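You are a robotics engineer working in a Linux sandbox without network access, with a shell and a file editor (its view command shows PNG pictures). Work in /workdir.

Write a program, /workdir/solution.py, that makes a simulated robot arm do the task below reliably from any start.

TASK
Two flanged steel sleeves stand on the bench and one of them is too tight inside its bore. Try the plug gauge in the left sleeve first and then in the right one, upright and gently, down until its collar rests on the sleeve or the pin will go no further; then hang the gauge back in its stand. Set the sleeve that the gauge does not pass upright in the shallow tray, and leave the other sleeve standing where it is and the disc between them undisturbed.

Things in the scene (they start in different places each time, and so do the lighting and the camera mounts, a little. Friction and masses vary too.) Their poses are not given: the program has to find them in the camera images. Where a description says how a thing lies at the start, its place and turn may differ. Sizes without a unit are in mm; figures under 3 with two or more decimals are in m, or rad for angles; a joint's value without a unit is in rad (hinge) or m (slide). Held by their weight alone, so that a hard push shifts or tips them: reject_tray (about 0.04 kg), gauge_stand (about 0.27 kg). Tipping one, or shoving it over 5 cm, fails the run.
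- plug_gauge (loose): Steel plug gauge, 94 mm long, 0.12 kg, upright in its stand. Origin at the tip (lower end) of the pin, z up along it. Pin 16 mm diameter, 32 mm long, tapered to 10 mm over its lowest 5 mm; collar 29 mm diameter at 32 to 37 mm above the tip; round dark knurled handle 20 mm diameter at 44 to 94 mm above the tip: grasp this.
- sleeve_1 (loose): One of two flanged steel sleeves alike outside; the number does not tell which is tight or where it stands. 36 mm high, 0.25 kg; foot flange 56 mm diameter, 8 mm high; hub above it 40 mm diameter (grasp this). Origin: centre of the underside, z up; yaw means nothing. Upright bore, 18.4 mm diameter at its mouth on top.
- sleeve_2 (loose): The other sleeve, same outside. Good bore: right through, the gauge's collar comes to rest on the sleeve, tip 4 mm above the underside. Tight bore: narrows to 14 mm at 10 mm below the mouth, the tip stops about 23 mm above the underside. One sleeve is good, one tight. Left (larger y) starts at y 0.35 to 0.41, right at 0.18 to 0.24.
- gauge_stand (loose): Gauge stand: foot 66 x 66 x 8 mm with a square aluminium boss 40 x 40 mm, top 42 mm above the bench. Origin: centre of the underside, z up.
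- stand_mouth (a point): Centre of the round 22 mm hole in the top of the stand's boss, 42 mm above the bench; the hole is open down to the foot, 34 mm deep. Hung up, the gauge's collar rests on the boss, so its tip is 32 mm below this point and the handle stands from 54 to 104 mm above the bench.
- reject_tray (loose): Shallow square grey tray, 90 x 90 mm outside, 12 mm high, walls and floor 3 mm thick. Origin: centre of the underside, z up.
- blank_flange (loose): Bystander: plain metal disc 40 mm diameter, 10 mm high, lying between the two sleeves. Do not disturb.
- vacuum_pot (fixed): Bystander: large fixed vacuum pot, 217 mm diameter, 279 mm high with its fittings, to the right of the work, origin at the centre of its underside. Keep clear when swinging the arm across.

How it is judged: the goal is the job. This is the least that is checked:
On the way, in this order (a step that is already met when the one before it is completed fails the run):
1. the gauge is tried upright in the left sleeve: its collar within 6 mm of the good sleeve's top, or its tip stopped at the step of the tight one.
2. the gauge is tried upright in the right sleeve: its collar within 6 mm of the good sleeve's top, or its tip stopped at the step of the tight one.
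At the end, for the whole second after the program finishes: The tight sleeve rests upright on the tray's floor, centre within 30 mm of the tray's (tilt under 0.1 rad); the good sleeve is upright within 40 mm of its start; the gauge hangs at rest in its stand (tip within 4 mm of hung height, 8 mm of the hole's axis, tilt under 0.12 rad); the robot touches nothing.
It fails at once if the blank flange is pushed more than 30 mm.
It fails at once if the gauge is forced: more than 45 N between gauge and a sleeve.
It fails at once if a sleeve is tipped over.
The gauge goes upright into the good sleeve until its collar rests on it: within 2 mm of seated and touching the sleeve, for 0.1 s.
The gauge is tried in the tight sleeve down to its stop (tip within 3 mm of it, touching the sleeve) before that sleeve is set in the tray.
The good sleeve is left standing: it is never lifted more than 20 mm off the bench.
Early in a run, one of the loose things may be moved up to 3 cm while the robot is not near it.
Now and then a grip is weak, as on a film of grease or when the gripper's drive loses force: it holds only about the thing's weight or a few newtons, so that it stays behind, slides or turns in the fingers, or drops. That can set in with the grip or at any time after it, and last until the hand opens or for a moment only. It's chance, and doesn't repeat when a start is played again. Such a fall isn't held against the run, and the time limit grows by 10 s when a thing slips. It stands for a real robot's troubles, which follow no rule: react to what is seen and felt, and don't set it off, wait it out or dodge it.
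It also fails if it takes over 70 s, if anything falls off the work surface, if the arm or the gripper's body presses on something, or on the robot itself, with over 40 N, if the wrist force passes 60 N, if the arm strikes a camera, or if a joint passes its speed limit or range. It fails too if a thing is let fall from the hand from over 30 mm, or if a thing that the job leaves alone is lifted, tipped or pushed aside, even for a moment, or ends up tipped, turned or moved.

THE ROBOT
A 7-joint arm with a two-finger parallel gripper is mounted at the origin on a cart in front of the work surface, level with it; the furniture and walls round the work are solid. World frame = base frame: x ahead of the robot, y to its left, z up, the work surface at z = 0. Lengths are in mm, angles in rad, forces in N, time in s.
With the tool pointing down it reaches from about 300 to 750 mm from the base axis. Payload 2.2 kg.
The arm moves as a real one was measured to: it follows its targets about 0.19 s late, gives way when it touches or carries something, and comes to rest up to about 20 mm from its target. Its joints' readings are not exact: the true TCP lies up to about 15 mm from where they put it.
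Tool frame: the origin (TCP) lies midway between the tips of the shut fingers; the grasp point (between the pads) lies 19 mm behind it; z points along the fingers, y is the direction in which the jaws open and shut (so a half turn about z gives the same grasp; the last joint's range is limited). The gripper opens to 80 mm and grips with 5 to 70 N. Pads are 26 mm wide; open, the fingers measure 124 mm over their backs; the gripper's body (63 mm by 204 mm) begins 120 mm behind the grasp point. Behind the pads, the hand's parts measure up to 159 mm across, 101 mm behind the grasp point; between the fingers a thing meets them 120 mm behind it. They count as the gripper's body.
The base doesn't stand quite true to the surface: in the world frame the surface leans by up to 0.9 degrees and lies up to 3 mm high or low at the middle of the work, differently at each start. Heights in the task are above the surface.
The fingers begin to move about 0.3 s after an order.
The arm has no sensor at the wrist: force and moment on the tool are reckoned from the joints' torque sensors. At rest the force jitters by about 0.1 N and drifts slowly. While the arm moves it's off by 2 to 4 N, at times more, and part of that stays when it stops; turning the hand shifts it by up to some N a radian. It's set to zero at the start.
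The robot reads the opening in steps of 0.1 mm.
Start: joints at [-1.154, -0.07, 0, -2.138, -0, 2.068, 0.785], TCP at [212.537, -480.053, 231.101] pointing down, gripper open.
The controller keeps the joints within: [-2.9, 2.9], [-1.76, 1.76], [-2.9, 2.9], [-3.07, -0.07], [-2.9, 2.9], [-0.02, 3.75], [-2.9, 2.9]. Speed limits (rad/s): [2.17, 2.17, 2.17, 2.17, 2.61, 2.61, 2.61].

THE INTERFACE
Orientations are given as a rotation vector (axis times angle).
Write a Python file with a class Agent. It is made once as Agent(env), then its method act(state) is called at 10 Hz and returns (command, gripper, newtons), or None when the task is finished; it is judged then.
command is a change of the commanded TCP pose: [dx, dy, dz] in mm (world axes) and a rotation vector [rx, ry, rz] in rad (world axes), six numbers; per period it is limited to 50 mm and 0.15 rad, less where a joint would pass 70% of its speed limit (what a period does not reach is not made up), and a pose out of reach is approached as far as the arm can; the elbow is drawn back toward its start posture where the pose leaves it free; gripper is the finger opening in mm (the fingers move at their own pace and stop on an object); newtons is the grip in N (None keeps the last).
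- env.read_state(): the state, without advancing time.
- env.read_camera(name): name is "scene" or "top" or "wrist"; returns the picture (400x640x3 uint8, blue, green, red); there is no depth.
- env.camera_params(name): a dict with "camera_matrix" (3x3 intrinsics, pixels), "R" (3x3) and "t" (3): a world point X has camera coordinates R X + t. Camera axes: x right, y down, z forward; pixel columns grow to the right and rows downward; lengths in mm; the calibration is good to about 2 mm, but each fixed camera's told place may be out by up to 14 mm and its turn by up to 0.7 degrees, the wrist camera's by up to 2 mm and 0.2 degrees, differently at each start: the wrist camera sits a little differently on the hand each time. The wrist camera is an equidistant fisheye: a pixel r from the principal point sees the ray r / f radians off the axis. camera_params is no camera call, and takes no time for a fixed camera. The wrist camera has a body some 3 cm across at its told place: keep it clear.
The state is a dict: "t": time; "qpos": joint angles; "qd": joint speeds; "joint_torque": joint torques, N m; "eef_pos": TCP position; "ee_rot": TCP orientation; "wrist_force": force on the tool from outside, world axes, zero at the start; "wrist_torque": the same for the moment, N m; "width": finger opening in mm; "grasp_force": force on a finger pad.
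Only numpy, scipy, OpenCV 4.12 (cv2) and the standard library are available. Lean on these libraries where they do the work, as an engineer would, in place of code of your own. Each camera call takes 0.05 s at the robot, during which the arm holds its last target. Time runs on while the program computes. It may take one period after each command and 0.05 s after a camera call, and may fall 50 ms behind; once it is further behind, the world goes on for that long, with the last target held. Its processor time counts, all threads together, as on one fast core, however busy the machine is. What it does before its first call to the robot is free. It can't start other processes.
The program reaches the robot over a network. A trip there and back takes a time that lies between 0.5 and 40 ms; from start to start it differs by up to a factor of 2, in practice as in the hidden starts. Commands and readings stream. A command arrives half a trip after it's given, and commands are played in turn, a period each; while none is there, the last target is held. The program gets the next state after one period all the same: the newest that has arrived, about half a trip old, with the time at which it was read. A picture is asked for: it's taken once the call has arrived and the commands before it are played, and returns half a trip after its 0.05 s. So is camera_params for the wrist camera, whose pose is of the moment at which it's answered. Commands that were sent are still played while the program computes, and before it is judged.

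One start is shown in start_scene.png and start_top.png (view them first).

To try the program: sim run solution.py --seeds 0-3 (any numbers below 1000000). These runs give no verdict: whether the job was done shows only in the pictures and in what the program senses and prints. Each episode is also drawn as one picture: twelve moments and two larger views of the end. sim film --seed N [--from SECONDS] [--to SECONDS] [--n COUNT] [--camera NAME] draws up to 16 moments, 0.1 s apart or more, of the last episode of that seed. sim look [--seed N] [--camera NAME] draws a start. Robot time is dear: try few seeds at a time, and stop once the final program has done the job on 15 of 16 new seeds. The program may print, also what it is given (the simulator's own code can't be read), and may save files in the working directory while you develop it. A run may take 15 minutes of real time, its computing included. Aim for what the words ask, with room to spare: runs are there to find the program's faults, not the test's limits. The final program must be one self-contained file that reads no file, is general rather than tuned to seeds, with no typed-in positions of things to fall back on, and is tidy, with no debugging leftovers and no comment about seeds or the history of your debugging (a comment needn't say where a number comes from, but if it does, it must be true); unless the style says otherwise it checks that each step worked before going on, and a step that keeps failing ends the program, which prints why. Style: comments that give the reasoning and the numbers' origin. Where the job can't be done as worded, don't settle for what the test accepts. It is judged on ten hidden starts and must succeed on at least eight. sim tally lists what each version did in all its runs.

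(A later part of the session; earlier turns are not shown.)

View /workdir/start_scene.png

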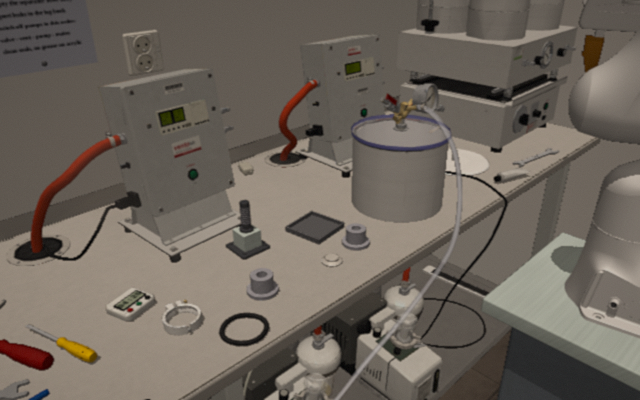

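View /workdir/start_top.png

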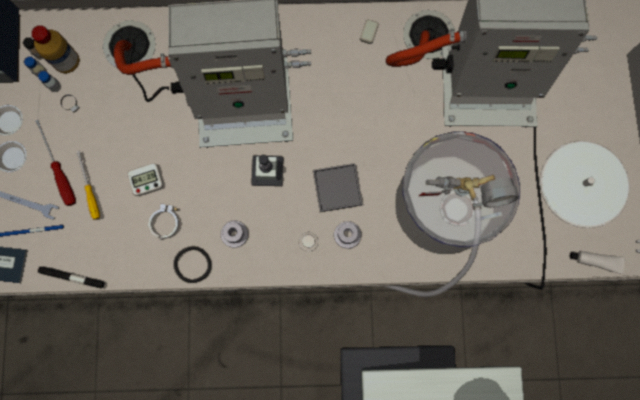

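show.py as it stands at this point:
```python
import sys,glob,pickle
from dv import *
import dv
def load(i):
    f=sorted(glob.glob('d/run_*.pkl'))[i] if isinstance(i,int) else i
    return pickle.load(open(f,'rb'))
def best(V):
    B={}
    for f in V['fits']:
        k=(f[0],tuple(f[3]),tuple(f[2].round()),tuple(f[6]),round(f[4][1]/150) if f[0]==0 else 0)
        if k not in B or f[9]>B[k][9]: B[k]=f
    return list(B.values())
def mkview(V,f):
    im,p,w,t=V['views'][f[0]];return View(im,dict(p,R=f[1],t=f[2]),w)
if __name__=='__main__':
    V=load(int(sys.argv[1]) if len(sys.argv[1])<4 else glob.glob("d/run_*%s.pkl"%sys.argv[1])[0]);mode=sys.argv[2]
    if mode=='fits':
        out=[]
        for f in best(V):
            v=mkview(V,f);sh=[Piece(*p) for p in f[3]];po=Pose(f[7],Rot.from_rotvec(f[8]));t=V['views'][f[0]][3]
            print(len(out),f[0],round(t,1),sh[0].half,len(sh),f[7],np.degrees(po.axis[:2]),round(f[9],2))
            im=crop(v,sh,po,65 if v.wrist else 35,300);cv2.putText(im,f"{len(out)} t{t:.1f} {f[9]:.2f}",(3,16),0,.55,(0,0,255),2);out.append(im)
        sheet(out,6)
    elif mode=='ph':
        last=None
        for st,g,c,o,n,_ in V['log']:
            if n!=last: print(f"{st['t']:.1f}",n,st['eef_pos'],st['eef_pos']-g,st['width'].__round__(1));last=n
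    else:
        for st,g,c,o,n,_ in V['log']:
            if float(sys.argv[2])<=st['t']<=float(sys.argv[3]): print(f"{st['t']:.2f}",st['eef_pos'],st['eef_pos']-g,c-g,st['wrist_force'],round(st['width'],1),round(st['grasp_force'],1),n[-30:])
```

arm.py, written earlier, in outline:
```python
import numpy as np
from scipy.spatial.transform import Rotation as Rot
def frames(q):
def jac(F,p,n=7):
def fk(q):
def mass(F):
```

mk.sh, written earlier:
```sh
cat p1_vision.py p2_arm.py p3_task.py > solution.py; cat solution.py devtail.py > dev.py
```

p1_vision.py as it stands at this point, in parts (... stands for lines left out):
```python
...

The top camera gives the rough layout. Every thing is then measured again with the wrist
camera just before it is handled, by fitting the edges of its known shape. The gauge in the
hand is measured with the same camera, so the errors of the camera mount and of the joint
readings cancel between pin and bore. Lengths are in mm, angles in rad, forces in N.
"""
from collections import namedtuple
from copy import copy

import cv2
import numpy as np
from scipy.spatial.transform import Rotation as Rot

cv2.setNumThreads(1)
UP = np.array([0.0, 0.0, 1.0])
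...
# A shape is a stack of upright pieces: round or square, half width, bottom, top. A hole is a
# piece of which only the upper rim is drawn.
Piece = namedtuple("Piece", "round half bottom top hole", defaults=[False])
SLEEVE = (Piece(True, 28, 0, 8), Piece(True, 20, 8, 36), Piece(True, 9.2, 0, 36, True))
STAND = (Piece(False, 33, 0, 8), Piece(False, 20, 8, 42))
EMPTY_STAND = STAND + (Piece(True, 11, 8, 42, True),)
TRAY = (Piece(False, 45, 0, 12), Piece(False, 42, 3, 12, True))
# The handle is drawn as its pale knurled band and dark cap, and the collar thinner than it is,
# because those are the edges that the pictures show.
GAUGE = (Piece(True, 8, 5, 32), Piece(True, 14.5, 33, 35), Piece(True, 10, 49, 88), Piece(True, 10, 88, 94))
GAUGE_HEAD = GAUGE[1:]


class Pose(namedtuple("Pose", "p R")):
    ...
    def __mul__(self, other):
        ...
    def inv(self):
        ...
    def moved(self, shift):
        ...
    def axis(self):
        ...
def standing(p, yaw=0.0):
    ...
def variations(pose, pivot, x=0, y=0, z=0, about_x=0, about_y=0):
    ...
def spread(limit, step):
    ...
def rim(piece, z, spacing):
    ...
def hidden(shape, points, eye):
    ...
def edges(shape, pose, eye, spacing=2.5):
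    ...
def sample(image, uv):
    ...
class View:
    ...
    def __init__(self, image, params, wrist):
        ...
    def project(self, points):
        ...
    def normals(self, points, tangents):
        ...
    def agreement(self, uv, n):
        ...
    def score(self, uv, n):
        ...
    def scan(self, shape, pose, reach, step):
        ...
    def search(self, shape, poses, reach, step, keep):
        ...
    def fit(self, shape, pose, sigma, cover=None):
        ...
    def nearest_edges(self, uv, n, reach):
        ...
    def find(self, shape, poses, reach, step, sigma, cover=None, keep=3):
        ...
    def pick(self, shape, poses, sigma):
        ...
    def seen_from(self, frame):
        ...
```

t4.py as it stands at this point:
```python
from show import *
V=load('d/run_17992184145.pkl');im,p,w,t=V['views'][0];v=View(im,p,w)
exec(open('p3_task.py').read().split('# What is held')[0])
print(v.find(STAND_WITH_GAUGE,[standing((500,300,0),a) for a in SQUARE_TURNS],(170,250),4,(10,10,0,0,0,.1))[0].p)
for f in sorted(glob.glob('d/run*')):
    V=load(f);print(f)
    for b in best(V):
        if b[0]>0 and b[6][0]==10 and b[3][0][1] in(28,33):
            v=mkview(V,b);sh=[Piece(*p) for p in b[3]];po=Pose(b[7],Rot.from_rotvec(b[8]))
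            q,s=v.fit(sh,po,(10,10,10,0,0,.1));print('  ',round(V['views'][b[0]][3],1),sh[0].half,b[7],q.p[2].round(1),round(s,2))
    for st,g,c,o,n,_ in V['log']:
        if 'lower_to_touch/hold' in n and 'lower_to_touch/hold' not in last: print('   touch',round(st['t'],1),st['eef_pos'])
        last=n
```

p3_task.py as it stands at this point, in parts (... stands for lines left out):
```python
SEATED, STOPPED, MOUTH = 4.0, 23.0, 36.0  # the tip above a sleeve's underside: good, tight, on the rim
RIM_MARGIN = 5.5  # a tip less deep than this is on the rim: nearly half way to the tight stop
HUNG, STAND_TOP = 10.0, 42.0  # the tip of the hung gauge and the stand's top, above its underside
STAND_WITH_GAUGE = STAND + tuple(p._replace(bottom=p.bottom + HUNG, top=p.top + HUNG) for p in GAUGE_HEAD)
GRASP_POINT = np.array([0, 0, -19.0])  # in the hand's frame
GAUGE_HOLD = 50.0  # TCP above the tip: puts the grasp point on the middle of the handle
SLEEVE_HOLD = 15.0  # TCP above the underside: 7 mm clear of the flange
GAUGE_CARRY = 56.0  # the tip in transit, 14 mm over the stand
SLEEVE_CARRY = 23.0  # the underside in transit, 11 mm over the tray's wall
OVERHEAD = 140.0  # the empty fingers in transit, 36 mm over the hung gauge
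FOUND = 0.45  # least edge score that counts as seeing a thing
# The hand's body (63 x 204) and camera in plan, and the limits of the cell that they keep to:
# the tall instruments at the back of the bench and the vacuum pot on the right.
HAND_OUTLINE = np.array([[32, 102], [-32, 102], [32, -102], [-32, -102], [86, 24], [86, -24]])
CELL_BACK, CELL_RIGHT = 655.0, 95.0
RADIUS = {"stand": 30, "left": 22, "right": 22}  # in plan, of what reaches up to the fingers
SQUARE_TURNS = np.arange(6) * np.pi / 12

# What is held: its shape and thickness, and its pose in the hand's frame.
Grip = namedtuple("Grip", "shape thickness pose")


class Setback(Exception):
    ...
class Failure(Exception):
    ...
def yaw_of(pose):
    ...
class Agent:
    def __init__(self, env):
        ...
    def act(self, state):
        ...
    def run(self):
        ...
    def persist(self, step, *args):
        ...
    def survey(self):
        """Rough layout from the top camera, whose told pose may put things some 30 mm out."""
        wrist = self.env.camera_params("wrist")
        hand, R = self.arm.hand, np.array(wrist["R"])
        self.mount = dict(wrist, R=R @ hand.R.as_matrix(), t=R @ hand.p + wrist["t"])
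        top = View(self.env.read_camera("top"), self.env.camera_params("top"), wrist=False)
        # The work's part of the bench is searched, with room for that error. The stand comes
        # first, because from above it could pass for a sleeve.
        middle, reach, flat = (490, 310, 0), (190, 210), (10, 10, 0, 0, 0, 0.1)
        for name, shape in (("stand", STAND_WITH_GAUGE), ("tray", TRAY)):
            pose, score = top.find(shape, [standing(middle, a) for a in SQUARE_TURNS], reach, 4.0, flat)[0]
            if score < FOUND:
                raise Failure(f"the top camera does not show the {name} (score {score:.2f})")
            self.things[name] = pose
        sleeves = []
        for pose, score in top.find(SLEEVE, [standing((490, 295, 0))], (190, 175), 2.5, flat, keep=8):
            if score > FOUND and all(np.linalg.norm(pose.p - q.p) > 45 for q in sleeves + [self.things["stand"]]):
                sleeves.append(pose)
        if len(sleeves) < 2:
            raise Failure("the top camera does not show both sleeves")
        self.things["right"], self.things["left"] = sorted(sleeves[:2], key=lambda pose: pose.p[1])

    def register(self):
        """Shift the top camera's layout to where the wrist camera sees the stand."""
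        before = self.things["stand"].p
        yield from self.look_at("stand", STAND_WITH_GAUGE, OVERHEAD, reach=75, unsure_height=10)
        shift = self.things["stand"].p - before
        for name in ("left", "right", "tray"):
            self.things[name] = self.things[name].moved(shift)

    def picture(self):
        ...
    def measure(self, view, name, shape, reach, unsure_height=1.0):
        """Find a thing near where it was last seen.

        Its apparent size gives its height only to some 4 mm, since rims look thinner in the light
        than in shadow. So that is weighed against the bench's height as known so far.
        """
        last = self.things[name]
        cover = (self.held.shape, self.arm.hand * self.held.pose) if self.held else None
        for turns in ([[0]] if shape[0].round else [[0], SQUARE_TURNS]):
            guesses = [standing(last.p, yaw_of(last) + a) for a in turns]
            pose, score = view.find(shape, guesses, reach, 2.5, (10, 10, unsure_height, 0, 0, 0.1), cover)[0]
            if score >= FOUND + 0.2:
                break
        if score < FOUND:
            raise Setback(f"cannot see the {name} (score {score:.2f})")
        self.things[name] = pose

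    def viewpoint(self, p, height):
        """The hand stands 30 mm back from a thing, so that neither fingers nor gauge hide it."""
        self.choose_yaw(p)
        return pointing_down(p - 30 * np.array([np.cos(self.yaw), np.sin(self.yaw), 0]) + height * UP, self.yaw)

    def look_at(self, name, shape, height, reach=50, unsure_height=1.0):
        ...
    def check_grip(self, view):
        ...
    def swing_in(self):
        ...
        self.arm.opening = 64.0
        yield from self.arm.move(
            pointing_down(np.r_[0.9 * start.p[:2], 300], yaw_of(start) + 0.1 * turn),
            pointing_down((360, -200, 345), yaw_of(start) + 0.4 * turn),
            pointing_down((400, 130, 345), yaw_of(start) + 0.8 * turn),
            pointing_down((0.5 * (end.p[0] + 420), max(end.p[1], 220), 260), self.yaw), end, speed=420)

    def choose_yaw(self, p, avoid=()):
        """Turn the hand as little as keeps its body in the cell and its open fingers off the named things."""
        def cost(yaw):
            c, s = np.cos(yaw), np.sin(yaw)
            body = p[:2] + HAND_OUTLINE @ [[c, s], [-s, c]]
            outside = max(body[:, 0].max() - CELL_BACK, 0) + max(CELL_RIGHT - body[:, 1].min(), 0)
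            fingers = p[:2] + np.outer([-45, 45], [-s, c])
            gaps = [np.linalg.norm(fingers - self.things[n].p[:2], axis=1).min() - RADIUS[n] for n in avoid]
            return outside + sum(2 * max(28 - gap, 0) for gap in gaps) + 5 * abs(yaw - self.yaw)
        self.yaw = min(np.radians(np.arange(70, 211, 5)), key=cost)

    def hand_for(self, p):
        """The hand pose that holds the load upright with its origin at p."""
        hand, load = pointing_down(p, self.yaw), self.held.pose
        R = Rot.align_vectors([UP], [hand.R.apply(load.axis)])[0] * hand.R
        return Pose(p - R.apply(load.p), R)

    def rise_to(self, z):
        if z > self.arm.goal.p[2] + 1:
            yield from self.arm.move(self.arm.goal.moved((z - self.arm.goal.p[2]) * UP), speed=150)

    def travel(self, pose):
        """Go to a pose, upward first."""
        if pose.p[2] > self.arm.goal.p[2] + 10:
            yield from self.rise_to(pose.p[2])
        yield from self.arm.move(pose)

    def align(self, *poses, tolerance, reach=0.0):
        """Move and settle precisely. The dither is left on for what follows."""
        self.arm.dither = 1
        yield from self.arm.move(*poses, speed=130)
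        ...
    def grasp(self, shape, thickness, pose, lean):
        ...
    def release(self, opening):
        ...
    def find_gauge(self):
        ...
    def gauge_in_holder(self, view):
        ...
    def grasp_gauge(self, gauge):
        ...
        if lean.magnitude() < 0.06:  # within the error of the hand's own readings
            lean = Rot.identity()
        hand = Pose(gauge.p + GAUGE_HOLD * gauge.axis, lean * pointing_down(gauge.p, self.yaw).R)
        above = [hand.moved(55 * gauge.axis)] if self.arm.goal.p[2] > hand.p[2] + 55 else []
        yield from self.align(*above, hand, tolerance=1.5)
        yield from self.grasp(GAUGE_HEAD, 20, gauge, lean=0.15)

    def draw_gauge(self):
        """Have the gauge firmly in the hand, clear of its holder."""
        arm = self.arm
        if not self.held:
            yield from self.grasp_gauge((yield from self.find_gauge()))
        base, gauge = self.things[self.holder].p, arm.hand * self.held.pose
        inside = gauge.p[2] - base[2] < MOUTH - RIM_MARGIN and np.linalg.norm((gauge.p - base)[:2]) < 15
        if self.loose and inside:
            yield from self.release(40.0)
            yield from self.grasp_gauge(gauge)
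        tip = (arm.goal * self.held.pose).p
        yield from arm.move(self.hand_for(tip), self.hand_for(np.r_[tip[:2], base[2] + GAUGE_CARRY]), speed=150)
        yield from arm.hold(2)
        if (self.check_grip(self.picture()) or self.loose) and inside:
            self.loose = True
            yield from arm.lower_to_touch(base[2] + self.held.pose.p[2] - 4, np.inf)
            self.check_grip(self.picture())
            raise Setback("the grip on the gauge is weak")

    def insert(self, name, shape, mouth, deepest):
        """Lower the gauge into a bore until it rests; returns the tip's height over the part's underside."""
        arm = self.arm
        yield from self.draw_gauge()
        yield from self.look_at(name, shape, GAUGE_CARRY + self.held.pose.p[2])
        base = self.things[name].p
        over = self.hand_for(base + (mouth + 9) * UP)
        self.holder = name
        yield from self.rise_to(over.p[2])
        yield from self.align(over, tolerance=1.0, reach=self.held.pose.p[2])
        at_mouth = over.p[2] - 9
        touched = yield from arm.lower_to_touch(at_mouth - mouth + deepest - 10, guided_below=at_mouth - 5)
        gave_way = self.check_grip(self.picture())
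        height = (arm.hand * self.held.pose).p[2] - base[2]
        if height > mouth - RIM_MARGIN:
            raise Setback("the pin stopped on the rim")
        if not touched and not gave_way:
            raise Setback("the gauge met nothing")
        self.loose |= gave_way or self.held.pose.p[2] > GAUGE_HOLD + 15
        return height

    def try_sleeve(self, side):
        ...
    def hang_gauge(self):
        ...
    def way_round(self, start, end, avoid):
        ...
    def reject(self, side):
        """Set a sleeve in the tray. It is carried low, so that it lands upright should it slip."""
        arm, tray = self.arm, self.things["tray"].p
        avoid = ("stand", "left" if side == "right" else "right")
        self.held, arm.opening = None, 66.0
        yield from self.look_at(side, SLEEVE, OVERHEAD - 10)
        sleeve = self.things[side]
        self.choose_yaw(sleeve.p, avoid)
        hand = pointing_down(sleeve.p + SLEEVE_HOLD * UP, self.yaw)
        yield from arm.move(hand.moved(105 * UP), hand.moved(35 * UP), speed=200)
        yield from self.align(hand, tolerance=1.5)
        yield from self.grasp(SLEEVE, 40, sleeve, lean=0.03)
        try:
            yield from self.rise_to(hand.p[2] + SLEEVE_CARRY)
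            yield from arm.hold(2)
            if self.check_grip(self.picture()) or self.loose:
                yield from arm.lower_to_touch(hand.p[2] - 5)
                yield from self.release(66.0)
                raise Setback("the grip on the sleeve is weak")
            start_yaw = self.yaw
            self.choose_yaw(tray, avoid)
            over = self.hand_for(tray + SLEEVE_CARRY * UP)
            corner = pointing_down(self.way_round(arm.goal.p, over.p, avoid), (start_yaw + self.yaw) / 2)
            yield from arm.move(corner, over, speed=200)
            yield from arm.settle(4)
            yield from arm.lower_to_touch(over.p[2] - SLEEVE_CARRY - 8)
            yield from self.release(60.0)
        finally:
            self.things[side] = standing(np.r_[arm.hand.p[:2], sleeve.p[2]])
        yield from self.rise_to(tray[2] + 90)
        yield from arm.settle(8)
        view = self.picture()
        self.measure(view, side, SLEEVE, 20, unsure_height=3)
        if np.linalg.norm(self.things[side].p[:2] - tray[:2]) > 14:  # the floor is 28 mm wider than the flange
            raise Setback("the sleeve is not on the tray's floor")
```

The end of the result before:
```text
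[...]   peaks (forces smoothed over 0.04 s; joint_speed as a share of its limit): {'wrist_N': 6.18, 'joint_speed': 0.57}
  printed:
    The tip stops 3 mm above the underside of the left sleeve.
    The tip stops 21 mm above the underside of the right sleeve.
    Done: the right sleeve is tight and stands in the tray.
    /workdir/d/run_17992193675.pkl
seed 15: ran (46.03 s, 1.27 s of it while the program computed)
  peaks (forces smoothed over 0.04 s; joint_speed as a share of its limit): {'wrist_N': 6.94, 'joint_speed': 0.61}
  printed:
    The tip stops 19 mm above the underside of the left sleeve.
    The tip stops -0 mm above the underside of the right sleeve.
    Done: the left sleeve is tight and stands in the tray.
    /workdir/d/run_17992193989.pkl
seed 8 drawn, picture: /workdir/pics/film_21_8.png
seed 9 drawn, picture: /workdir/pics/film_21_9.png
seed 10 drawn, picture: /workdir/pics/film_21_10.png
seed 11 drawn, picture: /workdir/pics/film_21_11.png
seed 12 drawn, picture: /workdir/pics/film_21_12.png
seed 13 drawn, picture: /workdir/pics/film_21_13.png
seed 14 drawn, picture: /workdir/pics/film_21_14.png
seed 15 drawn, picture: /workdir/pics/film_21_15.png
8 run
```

```bash
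cd /workdir; cat > audit.py <<'E'
from show import *
n=int(sys.argv[1]);out=[]
body=np.array([[x,y,z] for x in(-32,32) for y in(-102,-50,0,50,102) for z in(-139,-180,-210)]+[[86,9,-170],[86,9,-200]]+[[0,y,-120] for y in(-80,80)]+[[0,y,z] for y in(-55,55) for z in (0,-60)])
for f in sorted(glob.glob('d/run*'))[-n:]:
    V=load(f);L=V['log'];B=best(V);T=np.array([l[0]['t'] for l in L])
    pot=ins=1e9
    for st,*_ in L:
        P=st['eef_pos']+Rot.from_rotvec(st['ee_rot']).apply(body);r=np.hypot(P[:,0]-483,P[:,1]+35)
        pot=min(pot,np.minimum(np.hypot(np.maximum(r-110,0),np.maximum(P[:,2]-185,0)),np.hypot(np.maximum(r-85,0),np.maximum(P[:,2]-279,0))).min())
        ins=min(ins,np.linalg.norm([np.maximum(660+np.maximum(P[:,2]-90,0)*.19-P[:,0],0),np.maximum(abs(P[:,1]-380)-100,0),np.maximum(P[:,2]-330,0)],axis=0).min())
    # lateral deviation during entry, and press force
    ent=[];press=[];last=''
    for i,(st,g,c,o,nm,_) in enumerate(L):
        if nm.endswith('insert/lower_to_touch') and not last.endswith('lower_to_touch'): i0=i;g0=g;e=[]
        if nm.endswith('insert/lower_to_touch') and 5<g0[2]-st['eef_pos'][2]<13: e.append(np.linalg.norm((st['eef_pos']+Rot.from_rotvec(st['ee_rot']).apply([0,0,49])-g-Rot.from_rotvec(_).apply([0,0,49]))[:2]))
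        if 'insert/lower_to_touch/hold' in last and 'lower_to_touch' not in nm: ent.append(max(e+[0]));press.append(L[i-1][0]['wrist_force'][2]-np.mean([l[0]['wrist_force'][2] for l in L[i0:i0+6]]))
        last=nm
    b=B[-1];v=mkview(V,b);tr=[x for x in B if x[3][0][1]==45 and x[0]>0]
    off=None
    if tr:
        q,s=v.find(TRAY,[Pose(tr[-1][7],Rot.from_rotvec(tr[-1][8]))],15,2,(10,10,2,0,0,.1))[0];off=q.R.inv().apply(b[7]-q.p);out.append(crop(v,TRAY,q,90,300))
    sc=[x[9] for x in B if x[0]>0 and x[6][0]==10]
    print(f[-10:-4],round(T[-1],1),'pot',round(pot),'instr',round(ins),'entry',np.array(ent),'press',np.array(press),'in tray',off,'minscore',round(min(sc),2))
sheet(out,6)
E
python3 audit.py 14; python3 -c "
import cv2,numpy as np
ims=[cv2.imread(f'pics/film_21_{i}.png')[675:] for i in range(8,16)]
cv2.imwrite('m2.png',cv2.resize(np.vstack([np.hstack(ims[i:i+2]) for i in range(0,8,2)]),None,fx=.8,fy=.8,interpolation=cv2.INTER_AREA))"
```

View /workdir/m2.png

```text
189375 42.3 pot 32 instr 21 entry [1.  0.9 1.1] press [6.2 5.3 5.5] in tray [ 5.7 -3.1 -1.7] minscore 0.8
189433 41.4 pot 36 instr 18 entry [1.  1.5 1.3] press [3.9 7.1 4.5] in tray [ 5.4 -5.7  1.8] minscore 0.8
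189444 41.9 pot 63 instr 44 entry [0.8 1.4 0.8] press [5.1 6.2 6. ] in tray [ 1.8 -4.9  2.5] minscore 0.75
189778 56.9 pot 64 instr 22 entry [1.2 2.  1. ] press [4.6 6.9 5.1] in tray [-4.  -3.5 -2.3] minscore 0.61
190310 43.8 pot 23 instr 33 entry [1.4 0.6 1.3] press [5.6 6.5 3.1] in tray [ 3.4 -3.7 -2.1] minscore 0.69
190449 58.3 pot 21 instr 13 entry [1.  1.4 0.7] press [5.2 6.2 4.9] in tray [ 3.4 -3.4 -3.4] minscore 0.78
192319 43.0 pot 58 instr 32 entry [1.4 1.7 0.9] press [6.2 7.7 5.6] in tray [ 2.9 -2.3  4.4] minscore 0.77
192322 42.3 pot 28 instr 17 entry [2.  1.4 1.6] press [4.3 6.6 6.2] in tray [-2.6 -5.2  2.1] minscore 0.79
192324 42.7 pot 24 instr 9 entry [0.9 1.5 2. ] press [6.9 7.4 3.8] in tray [-3.4 -0.9 -2.2] minscore 0.75
192332 41.0 pot 64 instr 54 entry [0.5 1.  0.3] press [5.5 6.3 6.7] in tray [ 2.2 -1.8  3.2] minscore 0.74
193601 42.0 pot 19 instr 25 entry [1.2 0.8 0.5] press [7.5 5.3 4.6] in tray [ 2.6 -2.1  0.9] minscore 0.58
193675 46.0 pot 22 instr 15 entry [0.9 1.2 1.5] press [6.1 6.6 5.9] in tray [-3.9 -6.2 -1.2] minscore 0.73
193840 45.5 pot 22 instr 18 entry [1.2 1.1 1.6] press [4.5 5.1 4.1] in tray [ 5.6 -7.2  2.7] minscore 0.73
193989 44.7 pot 10 instr 18 entry [0.7 1.9 2. ] press [6.6 8.  4.1] in tray [-3.1  1.4 -5.7] minscore 0.8
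```

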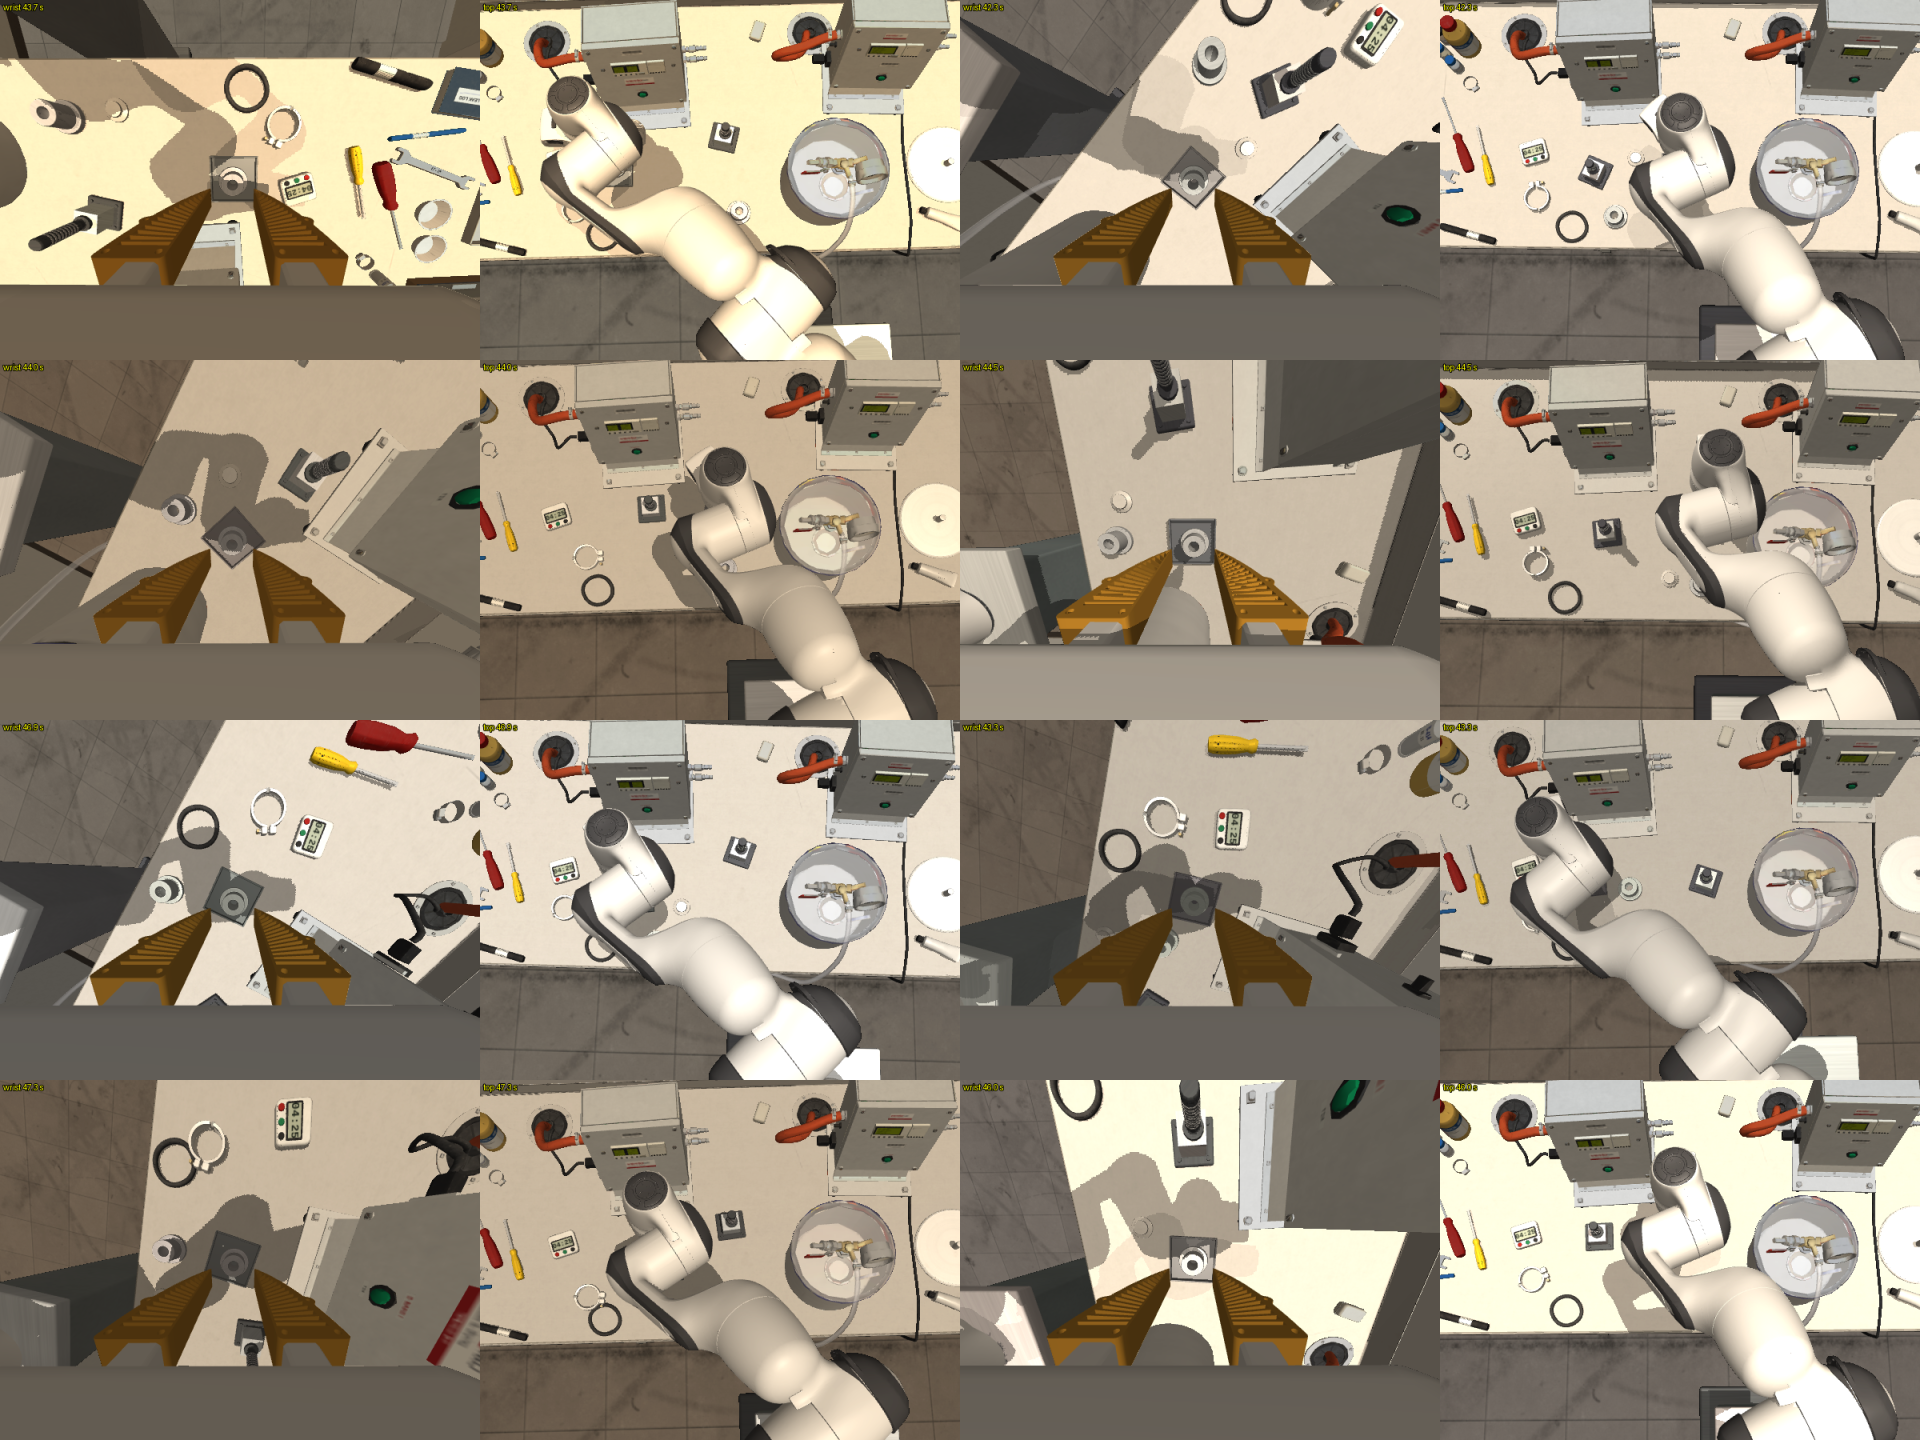

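```bash
cd /workdir; cat > t8.py <<'E'
from show import *
import time
out=[]
for f in sorted(glob.glob('d/run*'))[5:]:
    V=load(f);B=best(V);im,p,w,t=V['views'][0];v=View(im,p,w)
    s0=max([b for b in B if b[0]==0 and b[3][0][1]==33],key=lambda b:b[9]);s1=[b for b in B if b[0]>0 and b[3][0][1]==33][0]
    for H in (175,):
        POT=(Piece(True,108.5,H-1,H),);t0=time.time()
        r=v.find(POT,[standing((490,0,0))],(130,110),3,(10,10,0,0,0,0));q,s=r[0];print(q.p,(q.p+s1[7]-s0[7]),[round(x[1],2) for x in r],round(time.time()-t0,2))
    out.append(crop(v,POT,q,80,300))
sheet(out,7)
E
python3 t8.py
```

View /workdir/m.png

```text
[493.6 -26.3   0. ] [491.8 -40.4   3.3] [0.87, 0.61, 0.58] 1.76
[479.4 -28.2   0. ] [489.5 -35.8  -3.3] [0.78, 0.78, 0.58] 0.1
[471.9 -21.5   0. ] [494.6 -31.6  -0.3] [0.81, 0.81, 0.57] 0.17
[482.7 -37.3   0. ] [489.5 -37.2  -2.3] [0.87, 0.6, 0.54] 1.61
[485.4 -28.4   0. ] [491.3 -43.    0.5] [0.89, 0.59, 0.54] 0.16
[486.7 -30.9   0. ] [498.2 -38.    1.5] [0.9, 0.59, 0.53] 0.13
[467.7 -25.2   0. ] [498.7 -32.6  -5.3] [0.86, 0.59, 0.58] 0.16
[484.1 -34.    0. ] [493.4 -40.3  -2.4] [0.92, 0.63, 0.55] 0.12
[483.8 -23.4   0. ] [495.5 -41.5  -1.8] [0.77, 0.56, 0.54] 0.16
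[498.2 -20.    0. ] [496.5 -34.1  -2.9] [0.92, 0.64, 0.6] 0.13
[496.3 -19.9   0. ] [490.1 -37.6  -1.2] [0.87, 0.58, 0.53] 0.13
[483.3 -10.9   0. ] [494.2 -37.9   0.4] [0.88, 0.61, 0.53] 0.34
[479.8 -15.8   0. ] [488.7 -38.6   3.5] [0.9, 0.61, 0.58] 0.12
[484.3 -21.9   0. ] [495.5 -41.3   0.1] [0.85, 0.85, 0.56] 0.14
```

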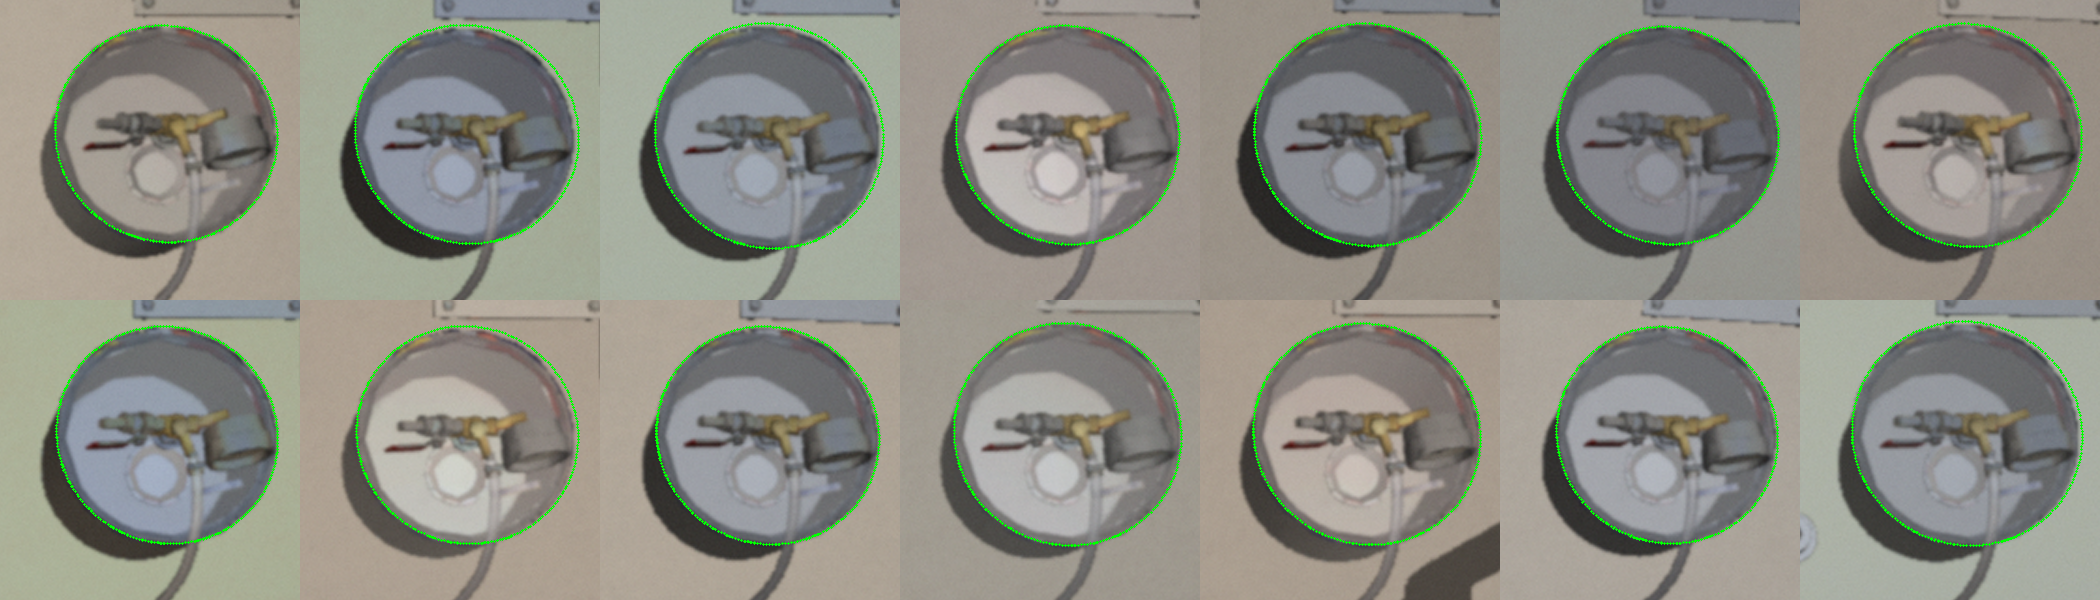

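```bash
cd /workdir; python3 - <<'E'
s=open('p1_vision.py').read()
s=s.replace("# The handle is drawn","POT = (Piece(True, 108.5, 174, 175),)  # only its lid, at the height that the fixed cameras show\n# The handle is drawn")
open('p1_vision.py','w').write(s)
s=open('p3_task.py').read()
def rep(a,b):
    global s
    assert s.count(a)==1,(a,s.count(a));s=s.replace(a,b)
def between(a,b,c):
    global s
    i=s.index(a);j=s.index(b,i);s=s[:i]+c+s[j:]
between("# The hand's body (63","SQUARE_TURNS",'''# The hand's body (63 x 204) and the wrist camera in plan, x being towards the camera.
HAND_OUTLINE = np.array([[x, y] for x in (-32, 32) for y in (-102, -50, 0, 50, 102)] + [[86, 24], [86, -24]])
# The tall instrument at the back of the bench is furniture: the hand stays out of all that lies
# behind and to the left of this corner, which was triangulated from the fixed cameras.
INSTRUMENT_CORNER = np.array([665.0, 270.0])
RADIUS = {"stand": 30, "left": 22, "right": 22}  # in plan, of what reaches up to the fingers
''')
between("        middle, reach, flat =","        sleeves = []",'''        flat = (10, 10, 0, 0, 0, 0.1)
        for name, shape, y, reach in (("stand", STAND_WITH_GAUGE, 310, (190, 210)), ("tray", TRAY, 310, (190, 210)),
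                                      ("pot", POT, 0, (130, 110))):
            guesses = [standing((490, y, 0), a) for a in ([0] if shape[0].round else SQUARE_TURNS)]
            pose, score = top.find(shape, guesses, reach, 4.0, flat)[0]
            if score < FOUND:
                raise Failure(f"the top camera does not show the {name} (score {score:.2f})")
            self.things[name] = pose
''')
rep('("left", "right", "tray"):','("left", "right", "tray", "pot"):')
between("        for turns in ([[0]]","    def viewpoint",'''        taken = [self.things[n].p for n in RADIUS if n != name] if shape is SLEEVE else []
        for turns in ([[0]] if shape[0].round else [[0], SQUARE_TURNS]):
            guesses = [standing(last.p, yaw_of(last) + a) for a in turns]
            found = view.find(shape, guesses, reach, 2.5, (10, 10, unsure_height, 0, 0, 0.1), cover)
            pose, score = next((f for f in found if all(np.linalg.norm(f[0].p - p) > 40 for p in taken)), (last, 0))
            if score >= FOUND + 0.2:  # so clear that it cannot have been turned
                break
        if score < FOUND:
            raise Setback(f"cannot see the {name} (score {score:.2f})")
        self.things[name] = pose

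''')
between("    def choose_yaw","    def hand_for",'''    def choose_yaw(self, p, avoid=()):
        """Choose the hand's turn for work at p.

        Its body should keep 45 mm from pot and instrument on the way there and at the viewpoint,
        and its open fingers should keep off the named things. The camera faces left or towards
        the robot, which is well inside the last joint's range.
        """
        here = self.arm.goal.p[:2] if self.arm.goal.p[1] > 0 else p[:2]  # the first swing passes high over both

        def cost(yaw):
            ahead, across = np.array([np.cos(yaw), np.sin(yaw)]), np.array([-np.sin(yaw), np.cos(yaw)])
            stations = [(p[:2], yaw), (p[:2] - 30 * ahead, yaw)]
            stations += [(here + u * (p[:2] - here), self.yaw + u * (yaw - self.yaw)) for u in (0.5, 0.75)]
            body = np.array([xy + HAND_OUTLINE @ [[np.cos(a), np.sin(a)], [-np.sin(a), np.cos(a)]] for xy, a in stations])
            gaps = np.minimum(np.linalg.norm(body - self.things["pot"].p[:2], axis=2) - POT[0].half,
                              (INSTRUMENT_CORNER - body).max(axis=2)).min(axis=1)
            total = (np.maximum(45 - gaps, 0) ** 2).sum()
            for name in avoid:
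                fingers = p[:2] + np.outer([-45, 45], across)
                gap = np.linalg.norm(fingers - self.things[name].p[:2], axis=1).min() - RADIUS[name]
                total += 10 * max(28 - gap, 0) ** 2
            return total + 60 * abs(yaw - self.yaw)

        self.yaw = min(np.radians(np.arange(70, 211, 5)), key=cost)

''')
between('''        arm, tray = self.arm, self.things["tray"].p''',"        avoid = (",'''        arm = self.arm
''')
rep('''            self.choose_yaw(tray, avoid)
            over = self.hand_for(tray + SLEEVE_CARRY * UP)
''','''            self.choose_yaw(self.things["tray"].p, avoid)
            over = self.hand_for(self.things["tray"].p + SLEEVE_CARRY * UP)
''')
rep('''            yield from arm.settle(4)
            yield from arm.lower_to_touch(over.p[2] - SLEEVE_CARRY - 8)
''','''            yield from arm.settle(4)
            # Seen from this low, the tray is free of the error that the hand's tilt gives from above.
            with suppress(Setback):
                self.measure(self.picture(), "tray", TRAY, 12)
            over = self.hand_for(self.things["tray"].p + SLEEVE_CARRY * UP)
            yield from arm.move(over)
            if not (yield from arm.lower_to_touch(over.p[2] - SLEEVE_CARRY - 10)) and not self.loose:
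                print("The tray's floor was not felt.")
''')
between("        yield from self.rise_to(tray[2] + 90)","            raise Setback(\"the sleeve is not",'''        yield from self.rise_to(sleeve.p[2] + 95)
        yield from arm.settle(8)
        view = self.picture()
        self.measure(view, side, SLEEVE, 20, unsure_height=3)
        self.measure(view, "tray", TRAY, 12)
        if abs((self.things["tray"].inv() * self.things[side]).p[:2]).max() > 14:  # the floor is 28 mm wider than the flange
''')
s=s.replace('''            if not (yield from arm.lower_to_touch(over.p[2] - SLEEVE_CARRY - 10)) and not self.loose:
                print("The tray's floor was not felt.")
''','''            yield from arm.lower_to_touch(over.p[2] - SLEEVE_CARRY - 10)
''')
open('p3_task.py','w').write(s)
s=open('p1_vision.py').read()
s=s.replace("from copy import copy","from contextlib import suppress\nfrom copy import copy")
open('p1_vision.py','w').write(s)
E
sh mk.sh
cat > inj.py <<'E'

_B = Agent
class Agent(_B):
    # development only: let the load go or fake a weak pad force at chosen moments
    def act(self, state):
        ph = _V['log'][-1][4] if _V['log'] else ''
        d = self.__dict__.setdefault('inj', {})
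        if MODE == 'weak' and self.held and 'insert/lower_to_touch' in ph and self.holder not in d:
            d[self.holder] = state['t']
        if MODE == 'weak' and any(0 < state['t'] - t < .35 for t in d.values()): state = dict(state, grasp_force=10.)
        r = _B.act(self, state)
        if r is None: return r
        if MODE == 'stay':
            if self.held and 'draw_gauge' in ph and self.holder != 'stand' and 'g' not in d and self.arm.hand.p[2] > 64: d['g'] = state['t']
            if 'g' in d and state['t'] - d['g'] < .9: r = (r[0], 23., r[2])
            if self.held and ph.endswith('reject/move') and 's' not in d: d['s'] = state['t']
            if 's' in d and .4 < state['t'] - d['s'] < .9: r = (r[0], 46., r[2])
        return r
E
(cat dev.py; echo "MODE='weak'"; cat inj.py) > dev_weak.py; (cat dev.py; echo "MODE='stay'"; cat inj.py) > dev_stay.py; sim run dev_weak.py --seeds 15; sim run dev_stay.py --seeds 10; python3 audit.py 2
```

```text
seed 15: ran (47.93 s, 1.98 s of it while the program computed)
  peaks (forces smoothed over 0.04 s; joint_speed as a share of its limit): {'wrist_N': 5.94, 'joint_speed': 0.6}
  printed:
      low pad force 14.4 10.0 17.0 ['insert', 'lower_to_touch']
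      low pad force 14.5 10.0 17.0 ['insert', 'lower_to_touch']
      low pad force 14.6 10.0 17.0 ['insert', 'lower_to_touch']
    The tip stops 19 mm above the underside of the left sleeve.
    19.8 s: the load has moved 18 mm in the fingers
    22.1 s, try_sleeve: the grip on the gauge is weak
      low pad force 27.2 10.0 16.8 ['insert', 'lower_to_touch']
      low pad force 27.3 10.0 16.8 ['insert', 'lower_to_touch']
    27.8 s: the load has moved 32 mm in the fingers
    The tip stops 20 mm above the underside of the right sleeve.
    29.2 s: the load has moved 14 mm in the fingers
    30.7 s: the load has moved 28 mm in the fingers
    33.5 s: the load has moved 27 mm in the fingers
    The tip stops 24 mm above the underside of the left sleeve.
    35.1 s: the load has moved 27 mm in the fingers
    The tip stops 22 mm above the underside of the right sleeve.
    43.0 s, hang_gauge: the fingers shut to 0 mm, not on the 20 mm expected
    45.0 s, hang_gauge: cannot see the gauge (score 0.46)
    45.6 s, hang_gauge: cannot see the gauge (score 0.47)
    46.4 s, hang_gauge: cannot see the gauge (score 0.44)
    Giving up: hang_gauge keeps failing
    /workdir/d/run_17992197795.pkl
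seed 15 drawn, picture: /workdir/pics/film_22_15.png
1 run
seed 10: ran (30.17 s, 1.13 s of it while the program computed)
  peaks (forces smoothed over 0.04 s; joint_speed as a share of its limit): {'wrist_N': 5.01, 'joint_speed': 0.59}
  printed:
    The tip stops 23 mm above the underside of the left sleeve.
      low pad force 14.6 0.0 21.5 ['draw_gauge', 'move']
      low pad force 14.7 0.0 22.8 ['draw_gauge', 'hold']
      low pad force 14.8 0.0 23.0 ['draw_gauge', 'hold']
      low pad force 14.9 0.0 23.0 ['draw_gauge', 'lower_to_touch']
      low pad force 15.0 0.0 23.0 ['draw_gauge', 'lower_to_touch']
    16.1 s, try_sleeve: the grip on the gauge is weak
    18.5 s: the load has moved 44 mm in the fingers
    The tip stops 17 mm above the underside of the right sleeve.
    25.2 s, try_sleeve: the fingers shut to 0 mm, not on the 20 mm expected
    27.5 s, try_sleeve: cannot see the gauge (score 0.51)
    28.1 s, try_sleeve: cannot see the gauge (score 0.50)
    28.7 s, try_sleeve: cannot see the gauge (score 0.50)
    Giving up: try_sleeve keeps failing
    /workdir/d/run_17992198841.pkl
seed 10 drawn, picture: /workdir/pics/film_23_10.png
1 run
197795 46.3 pot 23 instr 72 entry [0.9 0.  1.8 1.8] press [5.6 2.9 5.5 5.7] in tray None minscore 0.76
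198841 28.7 pot 35 instr 52 entry [1.2 1.6] press [4.9 4.6] in tray None minscore 0.71
Traceback (most recent call last):
  File "/workdir/audit.py", line 24, in <module>
    sheet(out,6)
    ~~~~~^^^^^^^
  File "/workdir/dv.py", line 12, in sheet
    cv2.imwrite(name,np.vstack([np.hstack(ims[i:i+n]) for i in range(0,len(ims),n)]))
                     ~~~~~~~~~^^^^^^^^^^^^^^^^^^^^^^^^^^^^^^^^^^^^^^^^^^^^^^^^^^^^^^
ValueError: need at least one array to concatenate
```

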